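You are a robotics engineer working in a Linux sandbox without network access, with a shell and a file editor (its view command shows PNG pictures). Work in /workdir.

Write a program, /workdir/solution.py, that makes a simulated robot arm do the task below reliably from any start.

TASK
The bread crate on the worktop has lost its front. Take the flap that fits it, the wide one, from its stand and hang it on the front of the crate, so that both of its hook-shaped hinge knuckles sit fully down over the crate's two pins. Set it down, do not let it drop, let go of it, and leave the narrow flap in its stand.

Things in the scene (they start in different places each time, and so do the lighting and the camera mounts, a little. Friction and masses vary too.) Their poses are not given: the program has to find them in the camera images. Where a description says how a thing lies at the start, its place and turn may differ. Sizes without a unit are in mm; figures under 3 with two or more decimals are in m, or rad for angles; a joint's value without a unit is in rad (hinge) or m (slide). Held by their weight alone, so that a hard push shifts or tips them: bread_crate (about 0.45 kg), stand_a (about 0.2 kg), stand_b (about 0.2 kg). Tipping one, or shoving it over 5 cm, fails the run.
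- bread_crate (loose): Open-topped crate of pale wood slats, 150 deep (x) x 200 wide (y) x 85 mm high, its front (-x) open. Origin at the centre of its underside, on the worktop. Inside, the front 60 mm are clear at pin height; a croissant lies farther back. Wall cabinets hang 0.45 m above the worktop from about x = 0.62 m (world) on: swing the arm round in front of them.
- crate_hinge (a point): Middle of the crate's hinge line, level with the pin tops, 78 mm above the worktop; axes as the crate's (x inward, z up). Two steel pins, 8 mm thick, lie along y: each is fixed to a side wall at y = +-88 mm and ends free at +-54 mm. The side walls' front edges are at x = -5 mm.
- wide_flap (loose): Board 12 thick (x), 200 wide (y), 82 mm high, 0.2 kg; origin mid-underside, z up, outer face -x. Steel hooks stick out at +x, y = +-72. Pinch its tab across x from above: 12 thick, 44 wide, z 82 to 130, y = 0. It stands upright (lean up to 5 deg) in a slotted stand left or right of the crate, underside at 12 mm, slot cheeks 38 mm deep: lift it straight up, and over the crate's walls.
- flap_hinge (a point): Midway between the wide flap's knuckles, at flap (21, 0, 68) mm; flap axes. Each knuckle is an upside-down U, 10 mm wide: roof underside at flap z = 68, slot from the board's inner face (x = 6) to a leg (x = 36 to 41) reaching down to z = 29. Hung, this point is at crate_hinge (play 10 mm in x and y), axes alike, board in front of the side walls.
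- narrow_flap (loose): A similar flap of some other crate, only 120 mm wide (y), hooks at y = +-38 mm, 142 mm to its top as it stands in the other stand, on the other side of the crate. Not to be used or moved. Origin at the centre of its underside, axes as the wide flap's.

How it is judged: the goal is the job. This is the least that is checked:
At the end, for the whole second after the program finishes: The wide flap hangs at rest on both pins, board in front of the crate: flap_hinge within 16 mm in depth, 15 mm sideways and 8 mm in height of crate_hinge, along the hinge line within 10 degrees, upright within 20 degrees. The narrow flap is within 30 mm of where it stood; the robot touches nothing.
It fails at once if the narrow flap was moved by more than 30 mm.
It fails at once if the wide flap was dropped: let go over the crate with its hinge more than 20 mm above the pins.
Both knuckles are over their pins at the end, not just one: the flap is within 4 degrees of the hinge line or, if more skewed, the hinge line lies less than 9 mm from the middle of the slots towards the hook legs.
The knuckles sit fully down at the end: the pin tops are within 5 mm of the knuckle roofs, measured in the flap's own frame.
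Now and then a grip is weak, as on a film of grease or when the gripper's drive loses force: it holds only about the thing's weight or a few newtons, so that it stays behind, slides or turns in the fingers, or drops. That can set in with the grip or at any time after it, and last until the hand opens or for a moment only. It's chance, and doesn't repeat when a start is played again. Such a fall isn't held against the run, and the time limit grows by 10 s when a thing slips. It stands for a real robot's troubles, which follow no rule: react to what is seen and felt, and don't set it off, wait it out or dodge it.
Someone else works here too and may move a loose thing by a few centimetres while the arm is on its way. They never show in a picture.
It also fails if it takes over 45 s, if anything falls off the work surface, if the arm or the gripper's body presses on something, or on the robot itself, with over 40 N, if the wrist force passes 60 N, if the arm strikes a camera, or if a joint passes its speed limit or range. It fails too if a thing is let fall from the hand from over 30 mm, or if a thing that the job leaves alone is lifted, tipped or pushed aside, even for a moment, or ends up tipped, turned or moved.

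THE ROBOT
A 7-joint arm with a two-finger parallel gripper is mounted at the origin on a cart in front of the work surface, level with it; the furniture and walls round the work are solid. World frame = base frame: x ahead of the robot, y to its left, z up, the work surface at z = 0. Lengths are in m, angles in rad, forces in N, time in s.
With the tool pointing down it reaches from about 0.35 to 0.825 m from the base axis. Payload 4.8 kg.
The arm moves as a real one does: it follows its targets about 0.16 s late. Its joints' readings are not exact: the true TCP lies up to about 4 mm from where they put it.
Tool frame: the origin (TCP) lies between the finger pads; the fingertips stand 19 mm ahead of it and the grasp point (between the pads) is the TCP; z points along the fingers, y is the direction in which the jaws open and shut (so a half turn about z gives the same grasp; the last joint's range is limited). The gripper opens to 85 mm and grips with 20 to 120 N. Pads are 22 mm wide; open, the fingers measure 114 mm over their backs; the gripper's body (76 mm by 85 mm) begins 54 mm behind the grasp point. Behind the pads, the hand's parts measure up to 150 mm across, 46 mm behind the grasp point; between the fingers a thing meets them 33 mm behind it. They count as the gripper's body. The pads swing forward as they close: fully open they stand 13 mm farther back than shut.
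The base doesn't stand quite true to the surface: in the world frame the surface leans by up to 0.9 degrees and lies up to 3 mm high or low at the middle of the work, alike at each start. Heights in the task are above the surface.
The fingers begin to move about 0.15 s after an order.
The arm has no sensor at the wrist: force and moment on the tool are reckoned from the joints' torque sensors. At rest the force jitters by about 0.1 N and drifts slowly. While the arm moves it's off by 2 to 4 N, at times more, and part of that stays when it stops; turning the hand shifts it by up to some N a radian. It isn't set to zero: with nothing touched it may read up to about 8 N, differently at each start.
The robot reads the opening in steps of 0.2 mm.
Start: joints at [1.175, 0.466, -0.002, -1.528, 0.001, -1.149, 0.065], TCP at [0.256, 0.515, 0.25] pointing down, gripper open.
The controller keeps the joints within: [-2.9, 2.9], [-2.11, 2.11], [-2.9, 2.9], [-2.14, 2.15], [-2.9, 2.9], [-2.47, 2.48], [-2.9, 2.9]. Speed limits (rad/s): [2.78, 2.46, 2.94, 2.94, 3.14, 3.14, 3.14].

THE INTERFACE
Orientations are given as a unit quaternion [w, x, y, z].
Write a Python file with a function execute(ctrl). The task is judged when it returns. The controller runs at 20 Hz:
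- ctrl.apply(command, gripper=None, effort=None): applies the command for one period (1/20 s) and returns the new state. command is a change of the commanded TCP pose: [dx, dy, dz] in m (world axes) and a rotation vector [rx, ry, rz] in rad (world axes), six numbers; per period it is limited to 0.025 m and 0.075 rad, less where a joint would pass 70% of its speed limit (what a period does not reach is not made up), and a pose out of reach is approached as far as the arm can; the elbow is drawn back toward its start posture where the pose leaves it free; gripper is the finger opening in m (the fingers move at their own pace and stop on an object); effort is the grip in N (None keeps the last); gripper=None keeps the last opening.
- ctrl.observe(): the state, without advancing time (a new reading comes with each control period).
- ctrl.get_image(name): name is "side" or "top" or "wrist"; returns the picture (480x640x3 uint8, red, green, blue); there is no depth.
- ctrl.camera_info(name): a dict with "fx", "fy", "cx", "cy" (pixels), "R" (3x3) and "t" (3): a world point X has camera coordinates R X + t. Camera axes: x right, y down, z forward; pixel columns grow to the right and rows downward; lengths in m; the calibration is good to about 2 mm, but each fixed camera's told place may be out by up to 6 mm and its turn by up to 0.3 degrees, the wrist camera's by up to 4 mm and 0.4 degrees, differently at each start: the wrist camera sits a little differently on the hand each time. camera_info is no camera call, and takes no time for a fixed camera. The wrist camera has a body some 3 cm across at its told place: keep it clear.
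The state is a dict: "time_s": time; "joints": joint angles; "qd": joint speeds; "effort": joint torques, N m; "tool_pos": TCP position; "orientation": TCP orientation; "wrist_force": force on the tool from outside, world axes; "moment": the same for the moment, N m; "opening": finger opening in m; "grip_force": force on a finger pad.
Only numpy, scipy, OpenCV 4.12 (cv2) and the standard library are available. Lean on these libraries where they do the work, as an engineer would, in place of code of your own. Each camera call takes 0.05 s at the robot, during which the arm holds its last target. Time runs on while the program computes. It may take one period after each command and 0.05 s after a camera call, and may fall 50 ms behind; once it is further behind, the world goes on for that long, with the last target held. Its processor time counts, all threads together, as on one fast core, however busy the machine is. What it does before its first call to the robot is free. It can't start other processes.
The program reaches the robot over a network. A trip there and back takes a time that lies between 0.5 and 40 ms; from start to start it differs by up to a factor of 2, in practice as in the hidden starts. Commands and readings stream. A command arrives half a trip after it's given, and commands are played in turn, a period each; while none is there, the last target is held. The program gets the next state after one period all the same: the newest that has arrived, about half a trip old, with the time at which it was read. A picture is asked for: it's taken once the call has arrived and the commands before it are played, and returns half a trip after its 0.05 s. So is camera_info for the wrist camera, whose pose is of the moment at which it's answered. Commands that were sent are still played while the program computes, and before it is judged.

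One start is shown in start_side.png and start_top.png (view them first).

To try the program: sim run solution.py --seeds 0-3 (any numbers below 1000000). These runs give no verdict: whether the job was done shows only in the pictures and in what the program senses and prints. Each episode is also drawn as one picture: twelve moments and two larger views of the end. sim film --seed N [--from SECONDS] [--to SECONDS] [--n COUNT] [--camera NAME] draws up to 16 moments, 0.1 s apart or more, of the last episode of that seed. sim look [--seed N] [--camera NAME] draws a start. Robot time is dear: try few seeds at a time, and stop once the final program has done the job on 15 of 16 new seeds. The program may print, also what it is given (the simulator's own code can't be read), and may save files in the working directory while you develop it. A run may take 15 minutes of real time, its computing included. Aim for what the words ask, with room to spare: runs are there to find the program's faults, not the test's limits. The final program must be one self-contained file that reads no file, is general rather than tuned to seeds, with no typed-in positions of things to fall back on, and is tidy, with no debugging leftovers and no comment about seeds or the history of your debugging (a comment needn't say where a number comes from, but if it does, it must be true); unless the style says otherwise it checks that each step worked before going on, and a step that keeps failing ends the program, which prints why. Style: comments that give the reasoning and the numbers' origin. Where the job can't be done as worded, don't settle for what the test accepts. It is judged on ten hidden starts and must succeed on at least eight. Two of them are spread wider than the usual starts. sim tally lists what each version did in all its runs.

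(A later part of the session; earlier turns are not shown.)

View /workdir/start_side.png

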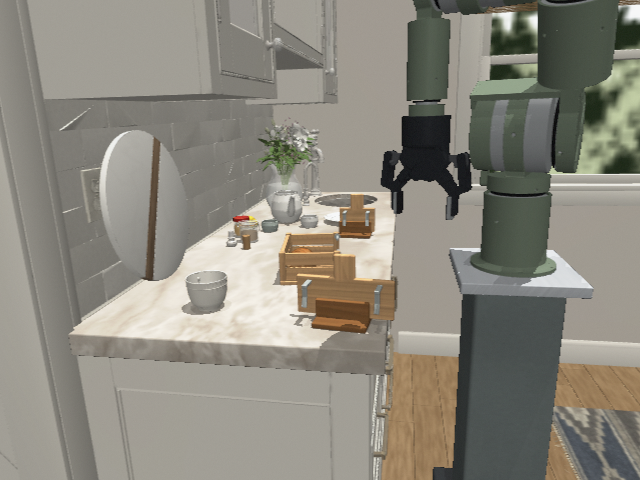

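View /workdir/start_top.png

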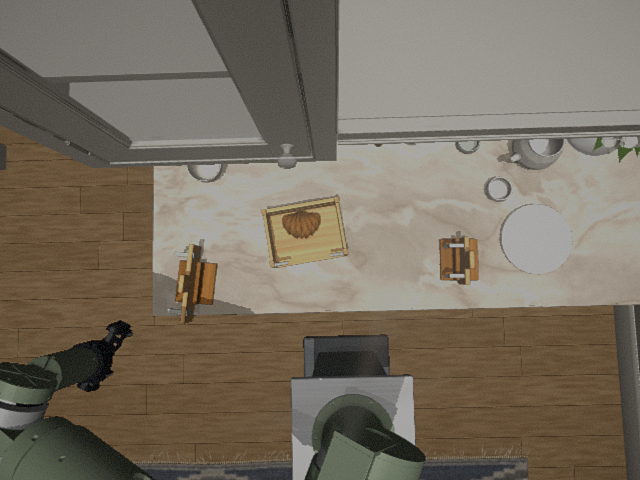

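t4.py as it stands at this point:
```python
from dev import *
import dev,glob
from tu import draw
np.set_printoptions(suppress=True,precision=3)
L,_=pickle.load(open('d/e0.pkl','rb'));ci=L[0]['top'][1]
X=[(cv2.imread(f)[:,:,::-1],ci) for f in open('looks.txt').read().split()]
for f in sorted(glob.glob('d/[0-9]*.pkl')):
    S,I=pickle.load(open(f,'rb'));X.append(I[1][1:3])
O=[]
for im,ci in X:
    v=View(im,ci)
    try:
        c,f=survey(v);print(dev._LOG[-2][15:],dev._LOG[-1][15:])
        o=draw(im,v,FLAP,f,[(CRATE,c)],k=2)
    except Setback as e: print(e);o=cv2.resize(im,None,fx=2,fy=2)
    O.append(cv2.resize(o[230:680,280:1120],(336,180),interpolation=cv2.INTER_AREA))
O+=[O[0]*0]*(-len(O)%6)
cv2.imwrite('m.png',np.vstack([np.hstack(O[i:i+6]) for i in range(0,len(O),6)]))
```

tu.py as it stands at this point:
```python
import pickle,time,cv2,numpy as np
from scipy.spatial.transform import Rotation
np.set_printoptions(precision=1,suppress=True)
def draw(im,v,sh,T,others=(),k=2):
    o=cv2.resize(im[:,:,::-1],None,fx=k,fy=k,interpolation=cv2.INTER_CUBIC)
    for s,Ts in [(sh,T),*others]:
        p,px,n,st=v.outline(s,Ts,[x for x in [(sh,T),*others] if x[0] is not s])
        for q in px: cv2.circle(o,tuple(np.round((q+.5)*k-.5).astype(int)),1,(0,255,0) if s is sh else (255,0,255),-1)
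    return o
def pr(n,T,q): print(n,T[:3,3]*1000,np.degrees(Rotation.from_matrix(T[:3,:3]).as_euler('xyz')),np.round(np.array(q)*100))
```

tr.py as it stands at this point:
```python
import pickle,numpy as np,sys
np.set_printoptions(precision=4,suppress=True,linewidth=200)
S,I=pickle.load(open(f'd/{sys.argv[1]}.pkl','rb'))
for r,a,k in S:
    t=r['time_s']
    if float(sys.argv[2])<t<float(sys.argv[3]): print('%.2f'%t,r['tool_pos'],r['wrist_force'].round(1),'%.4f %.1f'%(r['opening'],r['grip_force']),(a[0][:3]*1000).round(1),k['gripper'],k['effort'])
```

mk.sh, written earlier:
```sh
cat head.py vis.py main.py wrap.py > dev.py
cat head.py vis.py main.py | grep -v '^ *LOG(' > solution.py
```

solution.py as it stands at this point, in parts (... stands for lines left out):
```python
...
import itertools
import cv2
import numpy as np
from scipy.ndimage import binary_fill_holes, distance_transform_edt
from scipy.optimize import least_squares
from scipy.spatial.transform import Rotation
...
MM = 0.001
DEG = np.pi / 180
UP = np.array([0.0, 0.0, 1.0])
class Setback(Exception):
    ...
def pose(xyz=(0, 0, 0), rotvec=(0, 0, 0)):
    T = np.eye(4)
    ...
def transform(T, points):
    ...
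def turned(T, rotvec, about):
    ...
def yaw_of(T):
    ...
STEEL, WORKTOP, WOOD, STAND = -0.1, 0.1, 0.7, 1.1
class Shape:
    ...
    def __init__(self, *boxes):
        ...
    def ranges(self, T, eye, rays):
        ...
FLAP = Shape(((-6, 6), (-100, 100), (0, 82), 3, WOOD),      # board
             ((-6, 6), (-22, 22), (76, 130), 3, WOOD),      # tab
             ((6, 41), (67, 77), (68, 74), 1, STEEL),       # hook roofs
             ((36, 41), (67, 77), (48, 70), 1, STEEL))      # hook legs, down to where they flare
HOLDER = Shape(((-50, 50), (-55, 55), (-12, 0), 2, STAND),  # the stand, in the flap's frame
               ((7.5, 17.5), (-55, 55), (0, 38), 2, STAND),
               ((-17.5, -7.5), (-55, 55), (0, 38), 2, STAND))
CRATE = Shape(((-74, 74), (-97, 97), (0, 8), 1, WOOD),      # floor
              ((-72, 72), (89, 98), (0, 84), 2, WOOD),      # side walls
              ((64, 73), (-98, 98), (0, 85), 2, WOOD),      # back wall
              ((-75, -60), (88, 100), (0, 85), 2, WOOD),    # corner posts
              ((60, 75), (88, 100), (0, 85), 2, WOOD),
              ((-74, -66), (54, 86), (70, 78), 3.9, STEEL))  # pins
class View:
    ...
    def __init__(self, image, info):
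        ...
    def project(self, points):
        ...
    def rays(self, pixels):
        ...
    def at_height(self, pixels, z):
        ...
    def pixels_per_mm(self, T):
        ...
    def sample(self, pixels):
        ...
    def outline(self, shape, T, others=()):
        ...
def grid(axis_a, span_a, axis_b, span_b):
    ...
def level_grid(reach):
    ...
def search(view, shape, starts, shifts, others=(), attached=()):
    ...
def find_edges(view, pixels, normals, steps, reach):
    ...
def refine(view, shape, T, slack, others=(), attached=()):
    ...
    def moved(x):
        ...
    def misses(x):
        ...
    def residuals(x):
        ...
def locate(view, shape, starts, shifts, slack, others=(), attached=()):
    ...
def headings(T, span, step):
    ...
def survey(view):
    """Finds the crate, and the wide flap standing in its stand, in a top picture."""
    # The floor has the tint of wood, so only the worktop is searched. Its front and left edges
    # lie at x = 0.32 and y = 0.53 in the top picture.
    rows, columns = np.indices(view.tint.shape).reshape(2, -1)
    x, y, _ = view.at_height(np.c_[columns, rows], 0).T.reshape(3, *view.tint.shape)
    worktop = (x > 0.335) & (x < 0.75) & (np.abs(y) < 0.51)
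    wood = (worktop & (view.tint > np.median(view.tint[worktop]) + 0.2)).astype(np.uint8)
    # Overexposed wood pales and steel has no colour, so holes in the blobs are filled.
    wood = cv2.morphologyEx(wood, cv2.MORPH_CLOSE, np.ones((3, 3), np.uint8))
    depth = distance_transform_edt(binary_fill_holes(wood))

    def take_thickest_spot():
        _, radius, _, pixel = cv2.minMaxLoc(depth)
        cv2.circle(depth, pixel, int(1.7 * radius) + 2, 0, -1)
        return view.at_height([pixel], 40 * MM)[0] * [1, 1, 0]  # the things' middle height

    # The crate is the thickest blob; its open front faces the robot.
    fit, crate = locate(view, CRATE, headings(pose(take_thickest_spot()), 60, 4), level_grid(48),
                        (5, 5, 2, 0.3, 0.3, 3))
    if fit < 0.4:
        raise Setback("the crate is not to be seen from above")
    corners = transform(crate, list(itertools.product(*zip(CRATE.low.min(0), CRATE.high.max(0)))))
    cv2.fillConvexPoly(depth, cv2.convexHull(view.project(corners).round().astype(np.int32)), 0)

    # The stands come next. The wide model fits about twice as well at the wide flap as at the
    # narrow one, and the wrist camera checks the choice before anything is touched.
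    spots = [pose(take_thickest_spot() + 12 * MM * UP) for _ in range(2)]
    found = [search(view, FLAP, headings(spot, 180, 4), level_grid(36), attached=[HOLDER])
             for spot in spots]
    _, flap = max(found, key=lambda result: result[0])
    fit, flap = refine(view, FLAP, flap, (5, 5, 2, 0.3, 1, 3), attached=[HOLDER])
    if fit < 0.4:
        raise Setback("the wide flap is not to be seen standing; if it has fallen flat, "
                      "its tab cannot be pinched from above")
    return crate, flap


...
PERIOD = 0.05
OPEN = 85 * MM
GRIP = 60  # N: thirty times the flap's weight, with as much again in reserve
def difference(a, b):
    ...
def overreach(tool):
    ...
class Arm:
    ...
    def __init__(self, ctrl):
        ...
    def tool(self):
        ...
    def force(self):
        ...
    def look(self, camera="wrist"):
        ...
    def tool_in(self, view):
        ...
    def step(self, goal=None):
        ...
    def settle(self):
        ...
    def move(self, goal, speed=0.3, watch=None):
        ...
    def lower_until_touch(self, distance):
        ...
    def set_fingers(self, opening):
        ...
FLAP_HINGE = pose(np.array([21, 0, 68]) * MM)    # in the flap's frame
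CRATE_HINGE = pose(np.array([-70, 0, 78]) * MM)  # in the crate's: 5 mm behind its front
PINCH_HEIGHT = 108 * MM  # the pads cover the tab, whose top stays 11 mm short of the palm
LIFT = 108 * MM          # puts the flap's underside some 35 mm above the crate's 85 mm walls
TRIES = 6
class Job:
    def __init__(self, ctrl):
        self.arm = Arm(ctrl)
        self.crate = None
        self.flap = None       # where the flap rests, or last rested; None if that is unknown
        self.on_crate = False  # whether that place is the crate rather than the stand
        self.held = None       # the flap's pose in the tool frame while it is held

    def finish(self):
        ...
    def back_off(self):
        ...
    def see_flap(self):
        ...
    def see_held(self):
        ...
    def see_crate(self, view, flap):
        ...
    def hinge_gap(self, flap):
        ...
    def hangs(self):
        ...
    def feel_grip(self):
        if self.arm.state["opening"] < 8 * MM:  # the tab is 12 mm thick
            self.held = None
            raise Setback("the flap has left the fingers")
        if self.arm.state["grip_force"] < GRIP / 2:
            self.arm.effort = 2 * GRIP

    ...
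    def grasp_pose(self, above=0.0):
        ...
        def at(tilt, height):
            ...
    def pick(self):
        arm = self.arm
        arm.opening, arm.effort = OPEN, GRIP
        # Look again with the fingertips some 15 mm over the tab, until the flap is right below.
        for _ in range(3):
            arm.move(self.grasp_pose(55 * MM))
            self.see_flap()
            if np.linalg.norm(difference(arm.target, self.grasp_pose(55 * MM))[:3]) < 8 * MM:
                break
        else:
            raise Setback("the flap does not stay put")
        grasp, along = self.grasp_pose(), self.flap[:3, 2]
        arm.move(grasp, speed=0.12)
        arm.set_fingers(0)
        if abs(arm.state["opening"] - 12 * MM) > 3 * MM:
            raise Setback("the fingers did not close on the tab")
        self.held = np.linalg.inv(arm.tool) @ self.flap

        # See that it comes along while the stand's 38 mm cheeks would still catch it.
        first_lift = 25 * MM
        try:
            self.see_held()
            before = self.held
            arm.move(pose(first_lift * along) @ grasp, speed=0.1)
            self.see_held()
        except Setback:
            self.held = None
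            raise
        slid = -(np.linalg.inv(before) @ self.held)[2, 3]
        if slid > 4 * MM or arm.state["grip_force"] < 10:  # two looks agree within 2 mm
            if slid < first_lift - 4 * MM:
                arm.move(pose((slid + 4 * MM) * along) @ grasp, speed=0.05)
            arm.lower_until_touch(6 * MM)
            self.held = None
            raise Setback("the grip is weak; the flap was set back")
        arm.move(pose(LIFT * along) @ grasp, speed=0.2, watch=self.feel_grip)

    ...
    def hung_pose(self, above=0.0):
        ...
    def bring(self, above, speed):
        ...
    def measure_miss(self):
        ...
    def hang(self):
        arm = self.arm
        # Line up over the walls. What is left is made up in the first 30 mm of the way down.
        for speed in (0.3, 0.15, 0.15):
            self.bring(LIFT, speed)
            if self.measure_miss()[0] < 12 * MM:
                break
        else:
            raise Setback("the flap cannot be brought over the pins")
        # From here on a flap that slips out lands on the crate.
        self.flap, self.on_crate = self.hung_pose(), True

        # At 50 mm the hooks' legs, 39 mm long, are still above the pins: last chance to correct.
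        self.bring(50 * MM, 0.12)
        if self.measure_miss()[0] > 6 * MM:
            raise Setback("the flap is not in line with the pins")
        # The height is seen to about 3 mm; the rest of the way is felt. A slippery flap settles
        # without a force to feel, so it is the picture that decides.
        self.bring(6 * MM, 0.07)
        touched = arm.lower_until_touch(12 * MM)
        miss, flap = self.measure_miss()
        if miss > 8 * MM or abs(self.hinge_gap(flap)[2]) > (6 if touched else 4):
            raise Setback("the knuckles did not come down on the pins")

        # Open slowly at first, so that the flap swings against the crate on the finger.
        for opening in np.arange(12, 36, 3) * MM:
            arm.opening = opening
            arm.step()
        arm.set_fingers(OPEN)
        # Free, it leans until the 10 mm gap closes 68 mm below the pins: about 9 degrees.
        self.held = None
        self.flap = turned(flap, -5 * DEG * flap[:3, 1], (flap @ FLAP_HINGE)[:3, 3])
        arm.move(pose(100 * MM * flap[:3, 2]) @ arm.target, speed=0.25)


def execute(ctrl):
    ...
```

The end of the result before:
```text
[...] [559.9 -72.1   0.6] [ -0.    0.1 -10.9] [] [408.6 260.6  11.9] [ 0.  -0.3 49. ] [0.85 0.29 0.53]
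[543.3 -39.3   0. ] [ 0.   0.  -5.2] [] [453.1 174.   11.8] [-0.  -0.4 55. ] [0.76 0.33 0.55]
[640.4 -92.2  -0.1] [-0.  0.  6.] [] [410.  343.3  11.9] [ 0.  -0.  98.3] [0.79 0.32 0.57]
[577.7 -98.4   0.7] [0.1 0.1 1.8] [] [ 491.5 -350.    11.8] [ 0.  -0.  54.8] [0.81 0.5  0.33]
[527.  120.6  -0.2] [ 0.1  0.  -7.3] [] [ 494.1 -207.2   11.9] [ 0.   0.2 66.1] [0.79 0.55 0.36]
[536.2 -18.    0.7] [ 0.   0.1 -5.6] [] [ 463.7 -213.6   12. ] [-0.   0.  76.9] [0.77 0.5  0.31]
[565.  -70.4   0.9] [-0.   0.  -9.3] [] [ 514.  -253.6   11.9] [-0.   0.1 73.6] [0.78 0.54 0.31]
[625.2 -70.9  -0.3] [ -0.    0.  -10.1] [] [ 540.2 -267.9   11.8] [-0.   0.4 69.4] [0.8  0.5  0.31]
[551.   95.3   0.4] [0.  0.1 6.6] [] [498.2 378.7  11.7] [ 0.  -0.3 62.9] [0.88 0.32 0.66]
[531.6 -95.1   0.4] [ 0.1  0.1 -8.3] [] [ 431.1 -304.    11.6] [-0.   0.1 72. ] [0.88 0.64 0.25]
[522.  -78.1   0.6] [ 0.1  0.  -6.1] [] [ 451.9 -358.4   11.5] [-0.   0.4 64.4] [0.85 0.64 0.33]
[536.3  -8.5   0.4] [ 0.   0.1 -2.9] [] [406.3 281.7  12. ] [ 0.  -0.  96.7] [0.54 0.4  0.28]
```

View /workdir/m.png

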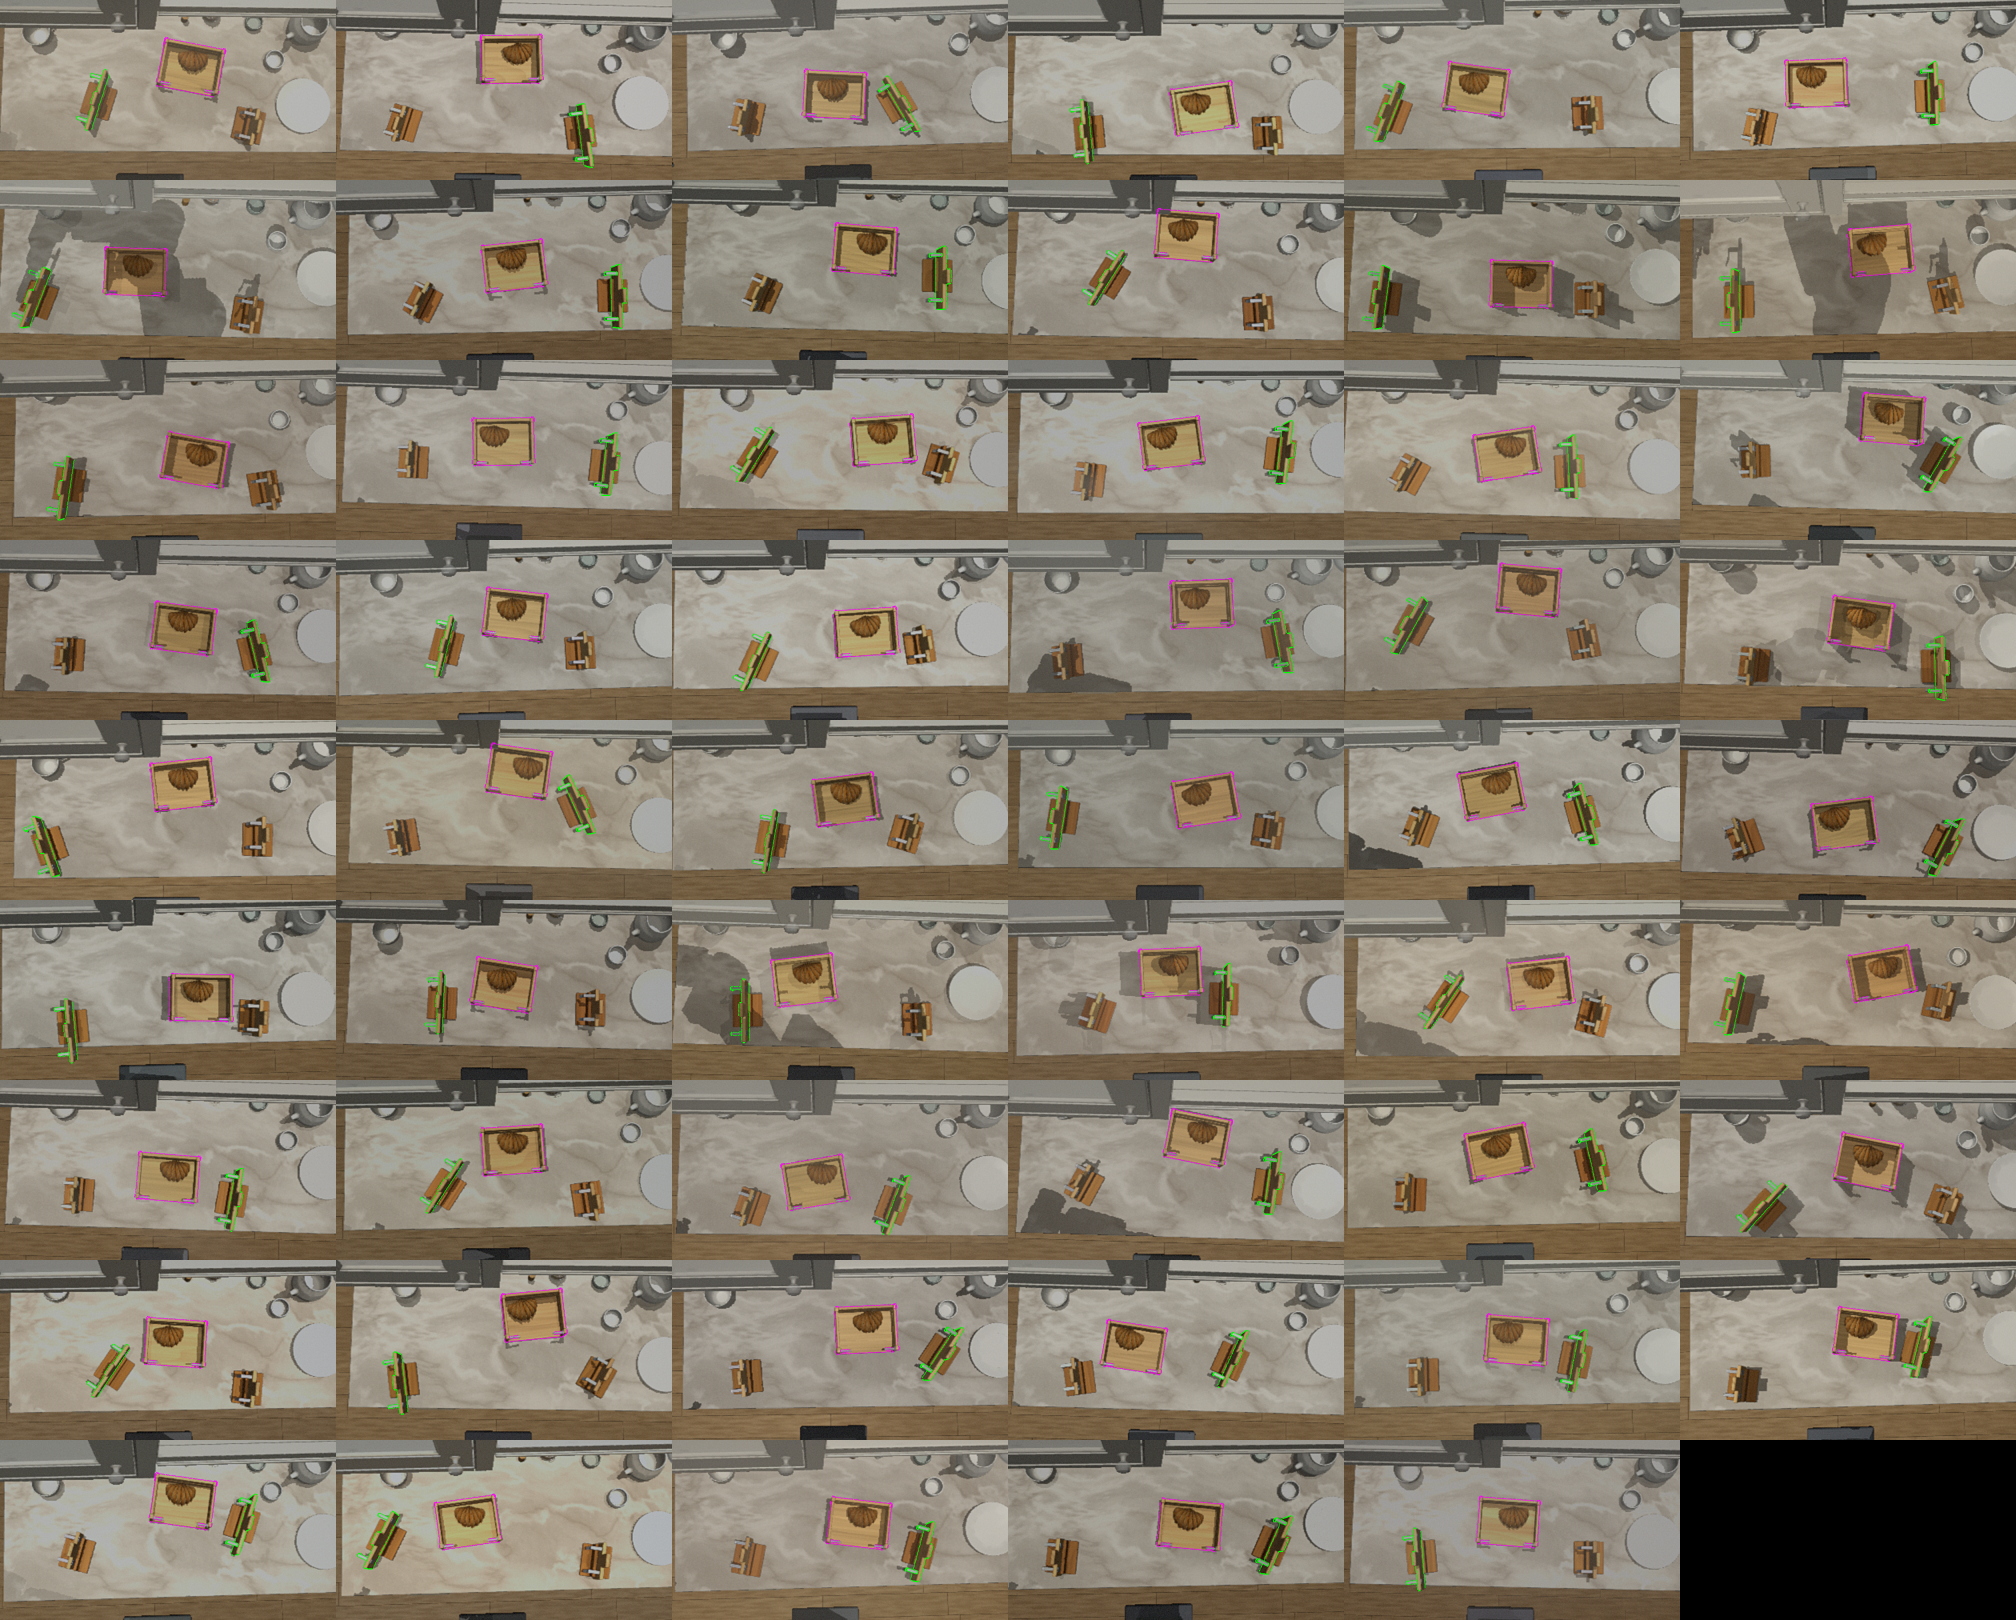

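```bash
cd /workdir; python3 - <<'E'
s=open('main.py').read()
s=s.replace('''    wood = (worktop & (view.tint > np.median(view.tint[worktop]) + 0.2)).astype(np.uint8)
''','''    level = np.median(view.tint[worktop])
    wood = worktop & (view.tint > level + 0.2)
    if not wood.any():
        raise Setback("nothing wooden is to be seen from above")
    # Glare can wash the colours out: stretch the tint until wood has its usual contrast.
    view.tint *= (WOOD - WORKTOP) / (np.median(view.tint[wood]) - level)
''').replace("wood = cv2.morphologyEx(wood, cv2","wood = cv2.morphologyEx(wood.astype(np.uint8), cv2")
a=s.index("    found = [search(view, FLAP, headings(spot");b=s.index("    if fit < 0.4:\n        raise Setback(\"the wide flap is not to")
s=s[:a]+'''    found = [locate(view, FLAP, headings(spot, 180, 4), level_grid(36), (5, 5, 2, 0.3, 1, 3),
                    attached=[HOLDER]) for spot in spots]
    fit, flap = max(found, key=lambda result: result[0])
    LOG('survey', crate, []); LOG('   flap', flap, [f[0] for f in found])
'''+s[b:]
s=s.replace('''            self.held = None
            raise Setback("the flap has left the fingers")''','''            self.held = None
            # From within 6 cm of the hinge line's middle it may well have landed on the pins.
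            if np.linalg.norm(difference(self.arm.tool, self.hung_pose())[:2]) < 60 * MM:
                self.flap, self.on_crate = self.hung_pose(), True
            raise Setback("the flap has left the fingers")''')
s=s.replace('''        # From here on a flap that slips out lands on the crate.
        self.flap, self.on_crate = self.hung_pose(), True
''','')
s=s.replace('''        self.held = None
        self.flap = turned(flap''','''        self.held, self.on_crate = None, True
        self.flap = turned(flap''')
a=s.index("        # See that it comes along");b=s.index("        arm.move(pose(LIFT * along)")
s=s[:a]+'''        # See that it comes along while the stand's 38 mm cheeks would still catch it.
        first_lift = 25 * MM
        self.see_held()
        before = self.held
        arm.move(pose(first_lift * along) @ grasp, speed=0.1)
        self.see_held()
        slid = -(np.linalg.inv(before) @ self.held)[2, 3]
        if slid > 4 * MM or arm.state["grip_force"] < 10:  # two looks agree within 2 mm
            if slid < first_lift - 4 * MM:
                arm.move(pose((slid + 4 * MM) * along) @ grasp, speed=0.05)
                arm.lower_until_touch(7 * MM)
            self.held = None
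            raise Setback("the grip is weak, so the flap was left where it stood")
'''+s[b:]
open('main.py','w').write(s)
E
sh mk.sh; python3 t4.py | awk '{print $(NF-1),$NF}' | tr -d '[]' | awk '{a=$1>$2?$1:$2;b=$1>$2?$2:$1;print a,b}' | sort -n | awk 'NR<6{print} {if($2>m)m=$2} END{print "max narrow",m,NR}'
cat > inj1.py <<'E'

# faults: wrong survey (as if things were moved), first grip slack, first inspection refused
_sv=survey
def survey(v):
    c,f=_sv(v)
    return pose([-.03,.035,0])@turned(c,10*DEG*UP,c[:3,3]), pose([-.03,-.035,0])@turned(f,-10*DEG*UP,f[:3,3])
_n=[0,0]
_mv=Arm.move
def mv(s,goal,speed=0.3,watch=None):
    if speed==0.1 and not _n[0]:
        _n[0]=1; s.set_fingers(.0135); _mv(s,goal,speed,watch); s.set_fingers(0)
    else: _mv(s,goal,speed,watch)
Arm.move=mv
_h=Job.hangs
def h(s):
    _n[1]+=1; return _h(s) and _n[1]>2
Job.hangs=h
E
cat dev.py inj1.py > dev1.py; rm -f d/*.txt; sim run dev1.py --seeds 8; sim run dev.py --seeds 100,122,125;  tail -n 70 $(ls -tr d/*.txt)
```

```text
0.2 
0.3 
0.3 
0.3 
0.68 0.25
max narrow 0.48 53
seed 8: ran (39.53 s, 3.18 s of it while the program computed)
  peaks (forces smoothed over 0.04 s; joint_speed as a share of its limit): {'wrist_N': 32.38, 'joint_speed': 0.43}
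  printed:
    Setback at 8.2 s: the grip is weak, so the flap was left where it stood.
    Setback at 23.8 s: the flap does not hang properly.
    Done: the wide flap hangs on both pins.
    log 169577 end 38.2 min grip [58.1]
seed 8 drawn, picture: /workdir/pics/film_19_8.png
1 run
seed 100: ran (20.31 s, 1.72 s of it while the program computed)
  peaks (forces smoothed over 0.04 s; joint_speed as a share of its limit): {'wrist_N': 10.65, 'joint_speed': 0.17}
  printed:
    Done: the wide flap hangs on both pins.
    log 195352 end 19.0 min grip [58.2]
seed 122: ran (29.16 s, 2.28 s of it while the program computed)
  peaks (forces smoothed over 0.04 s; joint_speed as a share of its limit): {'wrist_N': 10.46, 'joint_speed': 0.19}
  printed:
    Setback at 7.2 s: the grip is weak, so the flap was left where it stood.
    Setback at 20.0 s: the arm ran into something.
    Done: the wide flap hangs on both pins.
    log 954965 end 27.9 min grip [1.8]
seed 125: ran (33.25 s, 2.67 s of it while the program computed)
  peaks (forces smoothed over 0.04 s; joint_speed as a share of its limit): {'wrist_N': 6.92, 'joint_speed': 0.46}
  printed:
    Setback at 17.9 s: the flap does not hang properly.
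    Done: the wide flap hangs on both pins.
    log 017916 end 31.9 min grip [58.4]
seed 100 drawn, picture: /workdir/pics/film_22_100.png
seed 122 drawn, picture: /workdir/pics/film_22_122.png
seed 125 drawn, picture: /workdir/pics/film_22_125.png
3 run
==> d/169577.txt <==
  0.8 survey   [551.1  95.    0.4] [-0.   0.1  6.5] []
  0.8    flap  [498.1 378.7  11.7] [-0.  -0.3 62.9] [0.34 0.91]
  4.0 flap     [495.5 386.   13.7] [ 0.  -0.6 63.4] [0.81]
  5.3 flap     [496.2 385.6  14. ] [-0.1  0.1 63.5] [0.83]
  7.0 held     [ -2.3   0.2 109.4] [-179.8   -0.2  -89.8] [ 0.71 58.15]
  8.3 held     [ -2.   -1.4 132.3] [-179.6    0.2  -89.9] [ 0.81 60.4 ]
 10.6 flap     [496.6 387.1  14.2] [-0.1  0.5 63.4] [0.88]
 11.4 flap     [497.1 387.2  14.8] [-0.2 -0.  63.3] [0.79]
 13.2 held     [ -2.3  -0.  109.4] [-179.7   -0.1  -89.8] [ 0.71 60.03]
 14.0 held     [ -2.4  -0.  110. ] [-179.6   -0.1  -89.7] [ 0.79 58.46]
 16.8 held     [ -2.5   0.2 108.9] [-179.5    0.1  -89.8] [ 0.99 58.41]
 16.9 crate    [553.1 104.2   0.2] [0.  0.1 6.9] [0.97]
 16.9   rel    [-35.9  16.6 109.2] [-0.3 -3.9  9.6] []
 17.8 held     [ -2.5   0.1 108.8] [-179.4    0.1  -89.8] [ 0.98 58.41]
 17.9 crate    [553.4 105.5   1.1] [0.1 0.1 7.1] [0.86]
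 17.9   rel    [-10.9  -1.  105.3] [-0.2 -3.9 -0.4] []
 18.9 held     [ -2.5   0.1 108.9] [-179.4    0.2  -89.8] [ 0.98 58.38]
 19.1 crate    [553.7 104.3   0.8] [0.1 0.1 7.1] [0.85]
 19.1   rel    [-5.4  1.  49. ] [-0.4 -3.9  0. ] []
 21.7 felt     [457.2  92.7 119.9] [-175.4    0.2  -82.6] [1.]
 21.8 held     [ -2.5   0.2 108.7] [-179.4    0.3  -89.8] [ 0.97 59.54]
 21.9 crate    [553.6 103.9   0.9] [0.1 0.2 7.2] [0.86]
 21.9   rel    [-1.   0.7  1.7] [-0.3 -4.2 -0.1] []
 23.9 flap     [472.   94.5   4.4] [  0.1 -17.3   7. ] [0.68]
 24.1 crate    [553.  103.7  -0.3] [0.2 0.1 7.1] [0.93]
 24.1   rel    [-11.8   1.   -2.4] [ -0.1 -17.4  -0.1] []
 25.0 flap     [472.7  94.9   4.9] [  0.2 -17.4   6.9] [0.72]
 25.2 crate    [553.6 103.9   0.5] [0.2 0.1 7.1] [0.94]
 25.2   rel    [-11.9   1.   -2.6] [  0.  -17.5  -0.1] []
 26.4 flap     [473.5  93.8   6.3] [ -0.4 -17.9   7. ] [0.6]
 26.6 crate    [554.6 103.8  -0.2] [0.3 0.2 7. ] [0.84]
 26.6   rel    [-12.8   0.8  -0.6] [ -0.6 -18.1   0.1] []
 28.4 held     [ -2.6   0.5 108.4] [-179.7    0.   -89.9] [ 0.77 59.17]
 29.3 held     [ -2.6   0.5 108.3] [-179.6    0.1  -89.9] [ 0.74 59.07]
 31.3 held     [ -2.6   0.5 108.5] [-179.5    0.1  -89.9] [ 0.92 59.19]
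 31.5 crate    [551.5 103.6  -1.4] [0.3 0.1 6.6] [0.86]
 31.5   rel    [ -5.5   1.3 111.9] [-0.2 -4.1  0.6] []
 32.8 held     [ -2.6   0.5 108.5] [-179.5    0.1  -89.9] [ 0.98 59.19]
 33.0 crate    [553.  104.1   0.7] [0.3 0.1 6.6] [0.82]
 33.0   rel    [-5.7  0.8 48.9] [-0.3 -4.2 -0. ] []
 35.6 felt     [456.5  93.4 119.6] [-175.5    0.1  -83.3] [1.]
 35.6 held     [ -2.6   0.6 108.3] [-179.6    0.2  -89.9] [ 0.97 60.01]
 35.8 crate    [552.9 104.    0.9] [0.3 0.2 6.7] [0.86]
 35.8   rel    [-0.9  0.4  1.9] [-0.4 -4.2 -0.1] []
 38.1 flap     [472.1  95.2   4.6] [  0.2 -17.4   6.4] [0.69]
 38.2 crate    [553.1 103.8   0.3] [0.3 0.1 6.6] [0.94]
 38.2   rel    [-11.9   0.8  -2.6] [ -0.  -17.5  -0.1] []

==> d/195352.txt <==
  0.7 survey   [ 596.7 -115.4    0.2] [  0.    0.  -10.5] []
  0.7    flap  [483.8 191.   12.1] [-0.   0.1 73.3] [0.83 0.36]
  3.4 flap     [482.3 205.3  13.3] [-0.   0.1 73.9] [0.5]
  4.7 flap     [483.  205.9  13.4] [-0.  -0.  73.9] [0.45]
  6.5 held     [ -0.9  -4.8 114.7] [-180.     0.2  -89.9] [ 0.59 58.21]
  7.2 held     [ -1.2  -2.  111.7] [-179.8    0.1  -89.9] [ 0.59 58.5 ]
 10.9 held     [ -1.5   0.1 109. ] [-179.5    0.5  -89.9] [ 0.83 58.48]
 11.0 crate    [600.9 -99.3   1. ] [  0.1   0.2 -10. ] [0.78]
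 11.0   rel    [ -7.9 -16.9 111.9] [-0.6 -4.2 -0.5] []
 11.8 held     [ -1.5  -0.1 108.9] [-179.5    0.8  -89.9] [ 0.84 58.47]
 12.0 crate    [ 601.9 -100.     0.4] [  0.1   0.2 -10. ] [0.82]
 12.0   rel    [ -9.9   2.8 109.1] [-0.5 -4.2  0.3] []
 13.1 held     [ -1.5  -0.3 109.2] [-179.5    1.2  -89.9] [ 0.87 58.46]
 13.2 crate    [602.7 -99.1   1.2] [  0.1   0.2 -10. ] [0.75]
 13.2   rel    [-6.2  0.  47. ] [-0.5 -4.   0.1] []
 16.6 felt     [508.6 -82.5 118.8] [-175.4    1.1  -99.9] [1.]
 16.7 held     [ -1.5  -0.1 107.9] [-179.5    1.3  -90. ] [ 0.84 59.96]
 16.8 crate    [ 602.1 -100.     1. ] [ 0.1  0.2 -9.9] [0.76]
 16.8   rel    [-0.1  1.3  1. ] [-0.4 -4.4 -0.1] []
 18.9 flap     [522.2 -84.3   3.8] [  0.5 -17.6 -10.2] [0.64]
 19.0 crate    [601.9 -99.5  -0.5] [  0.2   0.2 -10. ] [0.86]
 19.0   rel    [-11.9   0.9  -2.8] [  0.3 -17.8  -0.2] []

==> d/017916.txt <==
  0.8 survey   [630.3 -45.7   0.6] [ 0.1  0.  -7.2] []
  0.8    flap  [ 524.2 -246.2   11.9] [  0.    0.2 114.5] [0.95 0.34]
  4.1 flap     [ 531.3 -238.8   13.9] [ -0.  -0. 115.] [0.92]
  5.1 flap     [ 530.9 -239.5   14.8] [ -0.1   0.2 114.9] [0.89]
  6.9 held     [ -0.   -0.7 107.2] [-180.   -10.   -89.9] [ 0.8  58.29]
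  7.7 held     [  0.1  -0.8 107.6] [-180.    -9.8  -89.9] [ 0.81 58.47]
 12.2 held     [  0.   -1.1 106.8] [-179.8   -9.7  -90. ] [ 0.95 58.53]
 12.3 crate    [633.3 -38.6   0.4] [ 0.1  0.1 -6.9] [0.92]
 12.3   rel    [ -7.8  -4.9 111.8] [-0.2 -4.2 -0.2] []
 13.4 held     [ -0.   -1.  106.7] [-179.8   -9.7  -89.9] [ 0.92 58.52]
 13.5 crate    [634.9 -39.    0.8] [ 0.1  0.1 -6.9] [0.9]
 13.5   rel    [-7.  -0.1 47.7] [-0.3 -3.9 -0.1] []
 15.8 felt     [540.7 -28.7 119.1] [-175.8   -9.8  -97.4] [1.]
 15.8 held     [  0.   -1.2 107. ] [-179.9   -9.9  -89.9] [ 0.92 59.59]
 16.0 crate    [634.4 -39.4   0.8] [ 0.2  0.1 -6.7] [0.9]
 16.0   rel    [-0.7  1.2  2.7] [-0.1 -4.1 -0.1] []
 18.0 flap     [553.9 -27.1   3.7] [  0.4 -17.6  -7. ] [0.72]
 18.1 crate    [634.5 -38.5  -0.6] [ 0.1  0.  -6.8] [0.96]
 18.1   rel    [-12.    1.4  -2.5] [  0.3 -17.7  -0.1] []
 19.1 flap     [554.3 -27.7   4.3] [  0.5 -17.6  -7.1] [0.78]
 19.2 crate    [635.  -39.4   0.1] [ 0.1 -0.1 -6.9] [0.95]
 19.2   rel    [-12.1   1.4  -2.5] [  0.4 -17.6  -0.1] []
 20.2 flap     [554.7 -29.2   4.9] [ -0.3 -18.1  -6.9] [0.64]
 20.4 crate    [635.6 -39.7  -1.2] [ 0.3 -0.  -6.9] [0.82]
 20.4   rel    [-12.8   1.5  -0.8] [ -0.6 -18.1   0.1] []
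 22.2 held     [  0.5  -0.9 110.4] [-179.5    0.3  -90.4] [ 0.66 58.45]
 23.0 held     [  0.5  -1.  110.4] [-179.5    0.5  -90.4] [ 0.66 58.65]
 25.3 held     [  0.4  -1.2 110.8] [-179.9    0.7  -90.3] [ 0.89 58.53]
 25.4 crate    [631.7 -38.2   0.8] [ 0.3 -0.  -6.8] [0.86]
 25.4   rel    [ -8.1   0.5 110.8] [-0.5 -4.9 -0.1] []
 26.4 held     [  0.4  -1.3 110.7] [180.    0.9 -90.2] [ 0.92 58.53]
 26.6 crate    [631.9 -38.2   1.3] [ 0.3 -0.1 -6.8] [0.85]
 26.6   rel    [-5.1  0.2 48.3] [-0.7 -3.8 -0.1] []
 29.6 felt     [537.7 -28.4 120.7] [-176.     0.8  -96.9] [1.]
 29.7 held     [  0.2  -1.1 109.8] [179.9   0.7 -90.1] [ 0.84 59.54]
 29.8 crate    [631.4 -38.8   1.2] [ 0.3 -0.1 -6.7] [0.86]
 29.8   rel    [-0.5  0.9  1.2] [-0.3 -4.  -0.2] []
 31.8 flap     [550.7 -27.5   4.1] [  0.4 -17.6  -6.9] [0.69]
 31.9 crate    [631.5 -38.   -0.1] [ 0.4 -0.1 -6.7] [0.95]
 31.9   rel    [-11.9   0.9  -2.5] [  0.1 -17.5  -0.1] []

==> d/954965.txt <==
  0.8 survey   [630.4 -87.6   0.3] [ 0.   0.  -6.8] []
  0.8    flap  [522.3 301.7  11.9] [-0.   0.1 60.2] [0.89 0.3 ]
  3.5 flap     [526.6 310.4  11.6] [-0.1 -0.7 60.7] [0.84]
  4.7 flap     [526.1 309.4  11.7] [-0.2 -0.3 60.7] [0.84]
  6.5 held     [-1.2  3.  99.6] [-179.5   -6.   -89.5] [ 0.83 58.23]
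  7.2 held     [ -1.6   4.7 125.7] [-179.2   -5.8  -89.4] [0.88 5.42]
  9.6 flap     [525.7 309.9  11. ] [-0.3 -0.2 60.4] [0.84]
 10.5 flap     [527.2 310.4  12.1] [-0.4 -0.4 60.4] [0.88]
 12.2 held     [ -1.3   2.9 100. ] [-179.5   -6.1  -89.5] [ 0.85 58.59]
 13.0 held     [ -1.4   3.  100.1] [-179.4   -5.9  -89.5] [ 0.85 58.54]
 16.2 held     [ -1.4   3.  100.6] [-179.3   -5.1  -89.4] [ 0.91 58.56]
 16.4 crate    [639.3 -78.8  -1.5] [ 0.1  0.  -6.1] [0.97]
 16.4   rel    [-22.8  -9.4 107.6] [-0.8 -3.8 -1. ] []
 16.9 held     [ -1.3   2.7 101.5] [-179.4   -4.4  -89.5] [ 0.92 58.53]
 17.1 crate    [639.1 -79.3  -1.6] [ 0.1  0.1 -6.2] [0.98]
 17.1   rel    [-20.7  -0.7 107.9] [-0.9 -4.1  0.2] []
 17.6 held     [ -1.2   2.4 102.7] [-179.4   -3.7  -89.6] [ 0.95 58.52]
 17.8 crate    [638.8 -78.4  -1.8] [ 0.2  0.1 -6.2] [0.97]
 17.8   rel    [-19.3  -1.6 108.1] [-0.9 -4.3  0.1] []
 18.9 held     [ -1.   2. 104.] [-179.4   -2.9  -89.7] [ 0.88 58.51]
 19.0 crate    [639.2 -78.8  -1.8] [ 0.2  0.  -6.2] [0.86]
 19.0   rel    [-5.9  1.1 47. ] [-1.  -3.8  0.1] []
 22.1 held     [ -0.9   1.3 105.6] [-179.6   -2.5  -89.9] [ 0.91 58.56]
 22.3 crate    [638.8 -79.2  -1.9] [ 0.2  0.1 -6.3] [0.96]
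 22.3   rel    [-19.1  -0.4 106.9] [-0.8 -4.3  0.4] []
 23.3 held     [ -0.7   0.8 107.4] [-179.7   -2.2  -90. ] [ 0.88 58.54]
 23.4 crate    [639.2 -79.3  -1.6] [ 0.2  0.  -6.2] [0.84]
 23.4   rel    [-5.8  0.8 46.3] [-0.7 -3.9  0.1] []
 25.5 felt     [544.2 -67.8 118. ] [-175.7   -2.2  -96.4] [1.]
 25.5 held     [ -0.6   0.4 108.2] [-179.7   -1.8  -90.1] [ 0.87 59.37]
 25.7 crate    [638.7 -79.6  -1.7] [ 0.2  0.1 -6.2] [0.88]
 25.7   rel    [-1.   1.1  2.9] [-0.6 -4.1  0.1] []
 27.7 flap     [557.5 -69.2   1. ] [  0.  -17.6  -6.3] [0.67]
 27.9 crate    [638.3 -79.1  -3.6] [ 0.2  0.  -6.2] [0.9]
 27.9   rel    [-12.    1.4  -2.2] [ -0.2 -17.6  -0.1] []
```

```bash
cd /workdir; cat > t5.py <<'E'
from dev import *
from tu import *
def V(f): return cv2.applyColorMap(np.clip((f+.3)/1.7*255,0,255).astype('u1'),cv2.COLORMAP_TURBO)
O=[]
for k in ['195352','954965']:
    S,I=pickle.load(open(f'd/{k}.pkl','rb'))
    O.append(np.hstack([x[:,100:540] for i in (3,4) for x in (I[i][1][:,:,::-1],V(View(*I[i][1:3]).tint))]))
O.append(np.hstack([pickle.load(open(f'd/{k}.pkl','rb'))[1][-1][1][:,100:540,::-1] for k in ['195352','954965','017916','169577']]))
cv2.imwrite('m.png',np.vstack(O))
E
python3 t5.py; python3 tr.py 954965 6.3 7.6;python3 tr.py 195352 16.6 18.3
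```

View /workdir/m.png

```text
6.34 [0.5257 0.3094 0.1204] [-4.6  0.9 13.1] 0.0113 59.4 [0. 0. 0.] 0 60
6.39 [0.5257 0.3095 0.1205] [-2.4 -0.2  1.7] 0.0113 58.2 [0. 0. 0.] 0 60
6.51 [0.5257 0.3094 0.1205] [-2.5 -0.4  2.5] 0.0113 59.2 [-0.  -0.   1.1] 0 60
6.56 [0.5256 0.3094 0.1204] [-1.7 -0.  -2.7] 0.0116 31.8 [-0.  -0.   2.8] 0 60
6.61 [0.5256 0.3094 0.1206] [-2.3 -0.4 -1.5] 0.0119 7.2 [-0. -0.  4.] 0 60
6.66 [0.526  0.3096 0.1213] [-1.9 -1.  -1.6] 0.0119 5.0 [-0.  -0.   4.6] 0 60
6.71 [0.5261 0.3096 0.1227] [ 0.   0.3 -1.4] 0.0119 4.8 [-0.  -0.   4.6] 0 60
6.76 [0.5247 0.3087 0.1252] [-0.7  1.4 -1.1] 0.0119 4.7 [-0. -0.  4.] 0 60
6.81 [0.5232 0.3078 0.1285] [-0.6  1.  -0.7] 0.0119 4.4 [-0.  -0.   2.8] 0 60
6.86 [0.5222 0.3072 0.1326] [-0.5  0.8 -1.1] 0.0119 3.5 [-0.  -0.   1.1] 0 60
6.91 [0.5222 0.3072 0.1373] [-2.   0.1 -0.6] 0.0119 1.8 [0. 0. 0.] 0 60
6.96 [0.5232 0.3078 0.1419] [-1.5 -1.6 -0.4] 0.0119 3.7 [0. 0. 0.] 0 60
7.01 [0.5246 0.3087 0.1455] [-1.  -0.3 -1.1] 0.0119 4.0 [0. 0. 0.] 0 60
7.06 [0.5257 0.3094 0.1476] [-1.  -0.5 -0.9] 0.0119 5.5 [0. 0. 0.] 0 60
7.11 [0.526  0.3096 0.1481] [-0.9 -0.3 -1.2] 0.0119 5.5 [0. 0. 0.] 0 60
7.16 [0.526  0.3097 0.148 ] [-1.1 -0.6 -1.2] 0.0119 5.4 [0. 0. 0.] 0 60
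7.28 [0.526  0.3097 0.1478] [-1.2 -1.  -1.3] 0.0119 5.7 [0. 0. 0.] 0.085 120
7.33 [0.5261 0.3098 0.1478] [-1.3 -0.9 -1.3] 0.0119 5.8 [0. 0. 0.] 0.085 120
7.38 [0.5261 0.3098 0.1477] [-1.2 -0.8 -1.4] 0.0119 4.9 [0. 0. 0.] 0.085 120
7.42 [0.5262 0.3098 0.1475] [-0.6  0.1 -1.6] 0.0166 0.0 [0. 0. 0.] 0.085 120
7.47 [0.5262 0.3099 0.1472] [-1.  -0.2 -1.4] 0.0240 0.0 [0. 0. 0.] 0.085 120
7.53 [0.5261 0.31   0.1468] [-0.6 -0.4 -1.3] 0.0314 0.0 [0. 0. 0.] 0.085 120
7.58 [0.5261 0.31   0.1464] [-0.5 -0.3 -1.1] 0.0389 0.0 [0. 0. 0.] 0.085 120
16.64 [ 0.5086 -0.0825  0.1188] [-0.2  4.2  6.5] 0.0113 60.0 [0.  0.  3.2] 0 60
16.88 [ 0.5086 -0.0827  0.1185] [-0.2  5.   9.1] 0.0113 60.5 [0. 0. 0.] 0.012 60
16.93 [ 0.5086 -0.0828  0.1185] [-0.1  5.   8.9] 0.0113 60.5 [0. 0. 0.] 0.015 60
16.98 [ 0.5086 -0.0828  0.1185] [-0.1  5.   9. ] 0.0113 60.4 [0. 0. 0.] 0.018000000000000002 60
17.02 [ 0.5085 -0.0828  0.1185] [ 0.6  2.  -2.3] 0.0119 1.9 [0. 0. 0.] 0.021 60
17.07 [ 0.5086 -0.0828  0.1185] [-0.1  2.2 -1.1] 0.0148 0.2 [0. 0. 0.] 0.024 60
17.12 [ 0.5086 -0.0827  0.1184] [ 0.1  2.2 -1.2] 0.0177 0.2 [0. 0. 0.] 0.027 60
17.18 [ 0.5085 -0.0827  0.1183] [ 0.2  2.2 -0.9] 0.0207 0.1 [0. 0. 0.] 0.03 60
17.23 [ 0.508  -0.0826  0.1183] [ 0.4  1.9 -1.2] 0.0237 0.1 [0. 0. 0.] 0.033 60
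17.27 [ 0.5078 -0.0827  0.1182] [ 0.6  2.3 -1.3] 0.0267 0.1 [0. 0. 0.] 0.085 60
17.32 [ 0.5076 -0.0827  0.1182] [ 0.7  2.4 -1.2] 0.0297 0.1 [0. 0. 0.] 0.085 60
17.38 [ 0.5076 -0.0826  0.1184] [ 0.7  2.4 -1.4] 0.0327 0.1 [0. 0. 0.] 0.085 60
17.43 [ 0.5077 -0.0827  0.1187] [ 0.9  2.2 -1.3] 0.0377 0.2 [0. 0. 0.] 0.085 60
17.48 [ 0.5078 -0.0826  0.1192] [ 0.8  2.1 -1.3] 0.0451 0.2 [0. 0. 0.] 0.085 60
17.52 [ 0.508  -0.0826  0.1196] [ 0.4  2.6 -1.1] 0.0524 0.2 [0. 0. 0.] 0.085 60
17.57 [ 0.5083 -0.0826  0.1201] [ 0.4  2.6 -1.6] 0.0598 0.2 [0. 0. 0.] 0.085 60
17.62 [ 0.5084 -0.0825  0.1204] [ 0.9  2.3 -1.4] 0.0670 0.0 [0. 0. 0.] 0.085 60
17.68 [ 0.5086 -0.0825  0.1206] [ 0.8  1.8 -1.2] 0.0739 0.0 [0. 0. 0.] 0.085 60
17.73 [ 0.5087 -0.0825  0.1208] [ 0.7  1.7 -1.4] 0.0805 0.0 [0. 0. 0.] 0.085 60
17.77 [ 0.5087 -0.0825  0.1208] [ 0.7  1.8 -1.3] 0.0848 0.0 [0. 0. 0.] 0.085 60
17.82 [ 0.5088 -0.0825  0.1208] [ 1.   1.6 -1.2] 0.0849 0.0 [0. 0. 0.] 0.085 60
17.88 [ 0.5085 -0.0825  0.1206] [ 0.9  1.4 -1.2] 0.0849 0.0 [-0.1  0.   1.7] 0.085 60
17.93 [ 0.508  -0.0825  0.1204] [ 1.2  1.8 -1.3] 0.0849 0.0 [-0.3  0.1  4.7] 0.085 60
17.98 [ 0.507  -0.0823  0.1205] [ 0.7  1.8 -1.2] 0.0849 0.0 [-0.5  0.1  7.1] 0.085 60
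18.02 [ 0.5055 -0.0822  0.1215] [ 0.2  1.5 -1.1] 0.0849 0.0 [-0.6  0.1  9. ] 0.085 60
18.07 [ 0.5031 -0.0819  0.1238] [ 0.2  2.5 -1.4] 0.0849 0.0 [-0.7  0.2 10.4] 0.085 60
18.12 [ 0.5001 -0.0815  0.1281] [ 1.   2.1 -2.4] 0.0849 0.0 [-0.8  0.2 11.2] 0.085 60
18.18 [ 0.4976 -0.0812  0.1349] [ 0.7  3.3 -3.5] 0.0849 0.0 [-0.8  0.2 11.5] 0.085 60
18.23 [ 0.4964 -0.0811  0.1442] [ 0.8  3.  -2.4] 0.0849 0.0 [-0.8  0.2 11.2] 0.085 60
18.27 [ 0.4963 -0.0813  0.1555] [-0.2  2.  -2.2] 0.0849 0.0 [-0.7  0.2 10.4] 0.085 60
```

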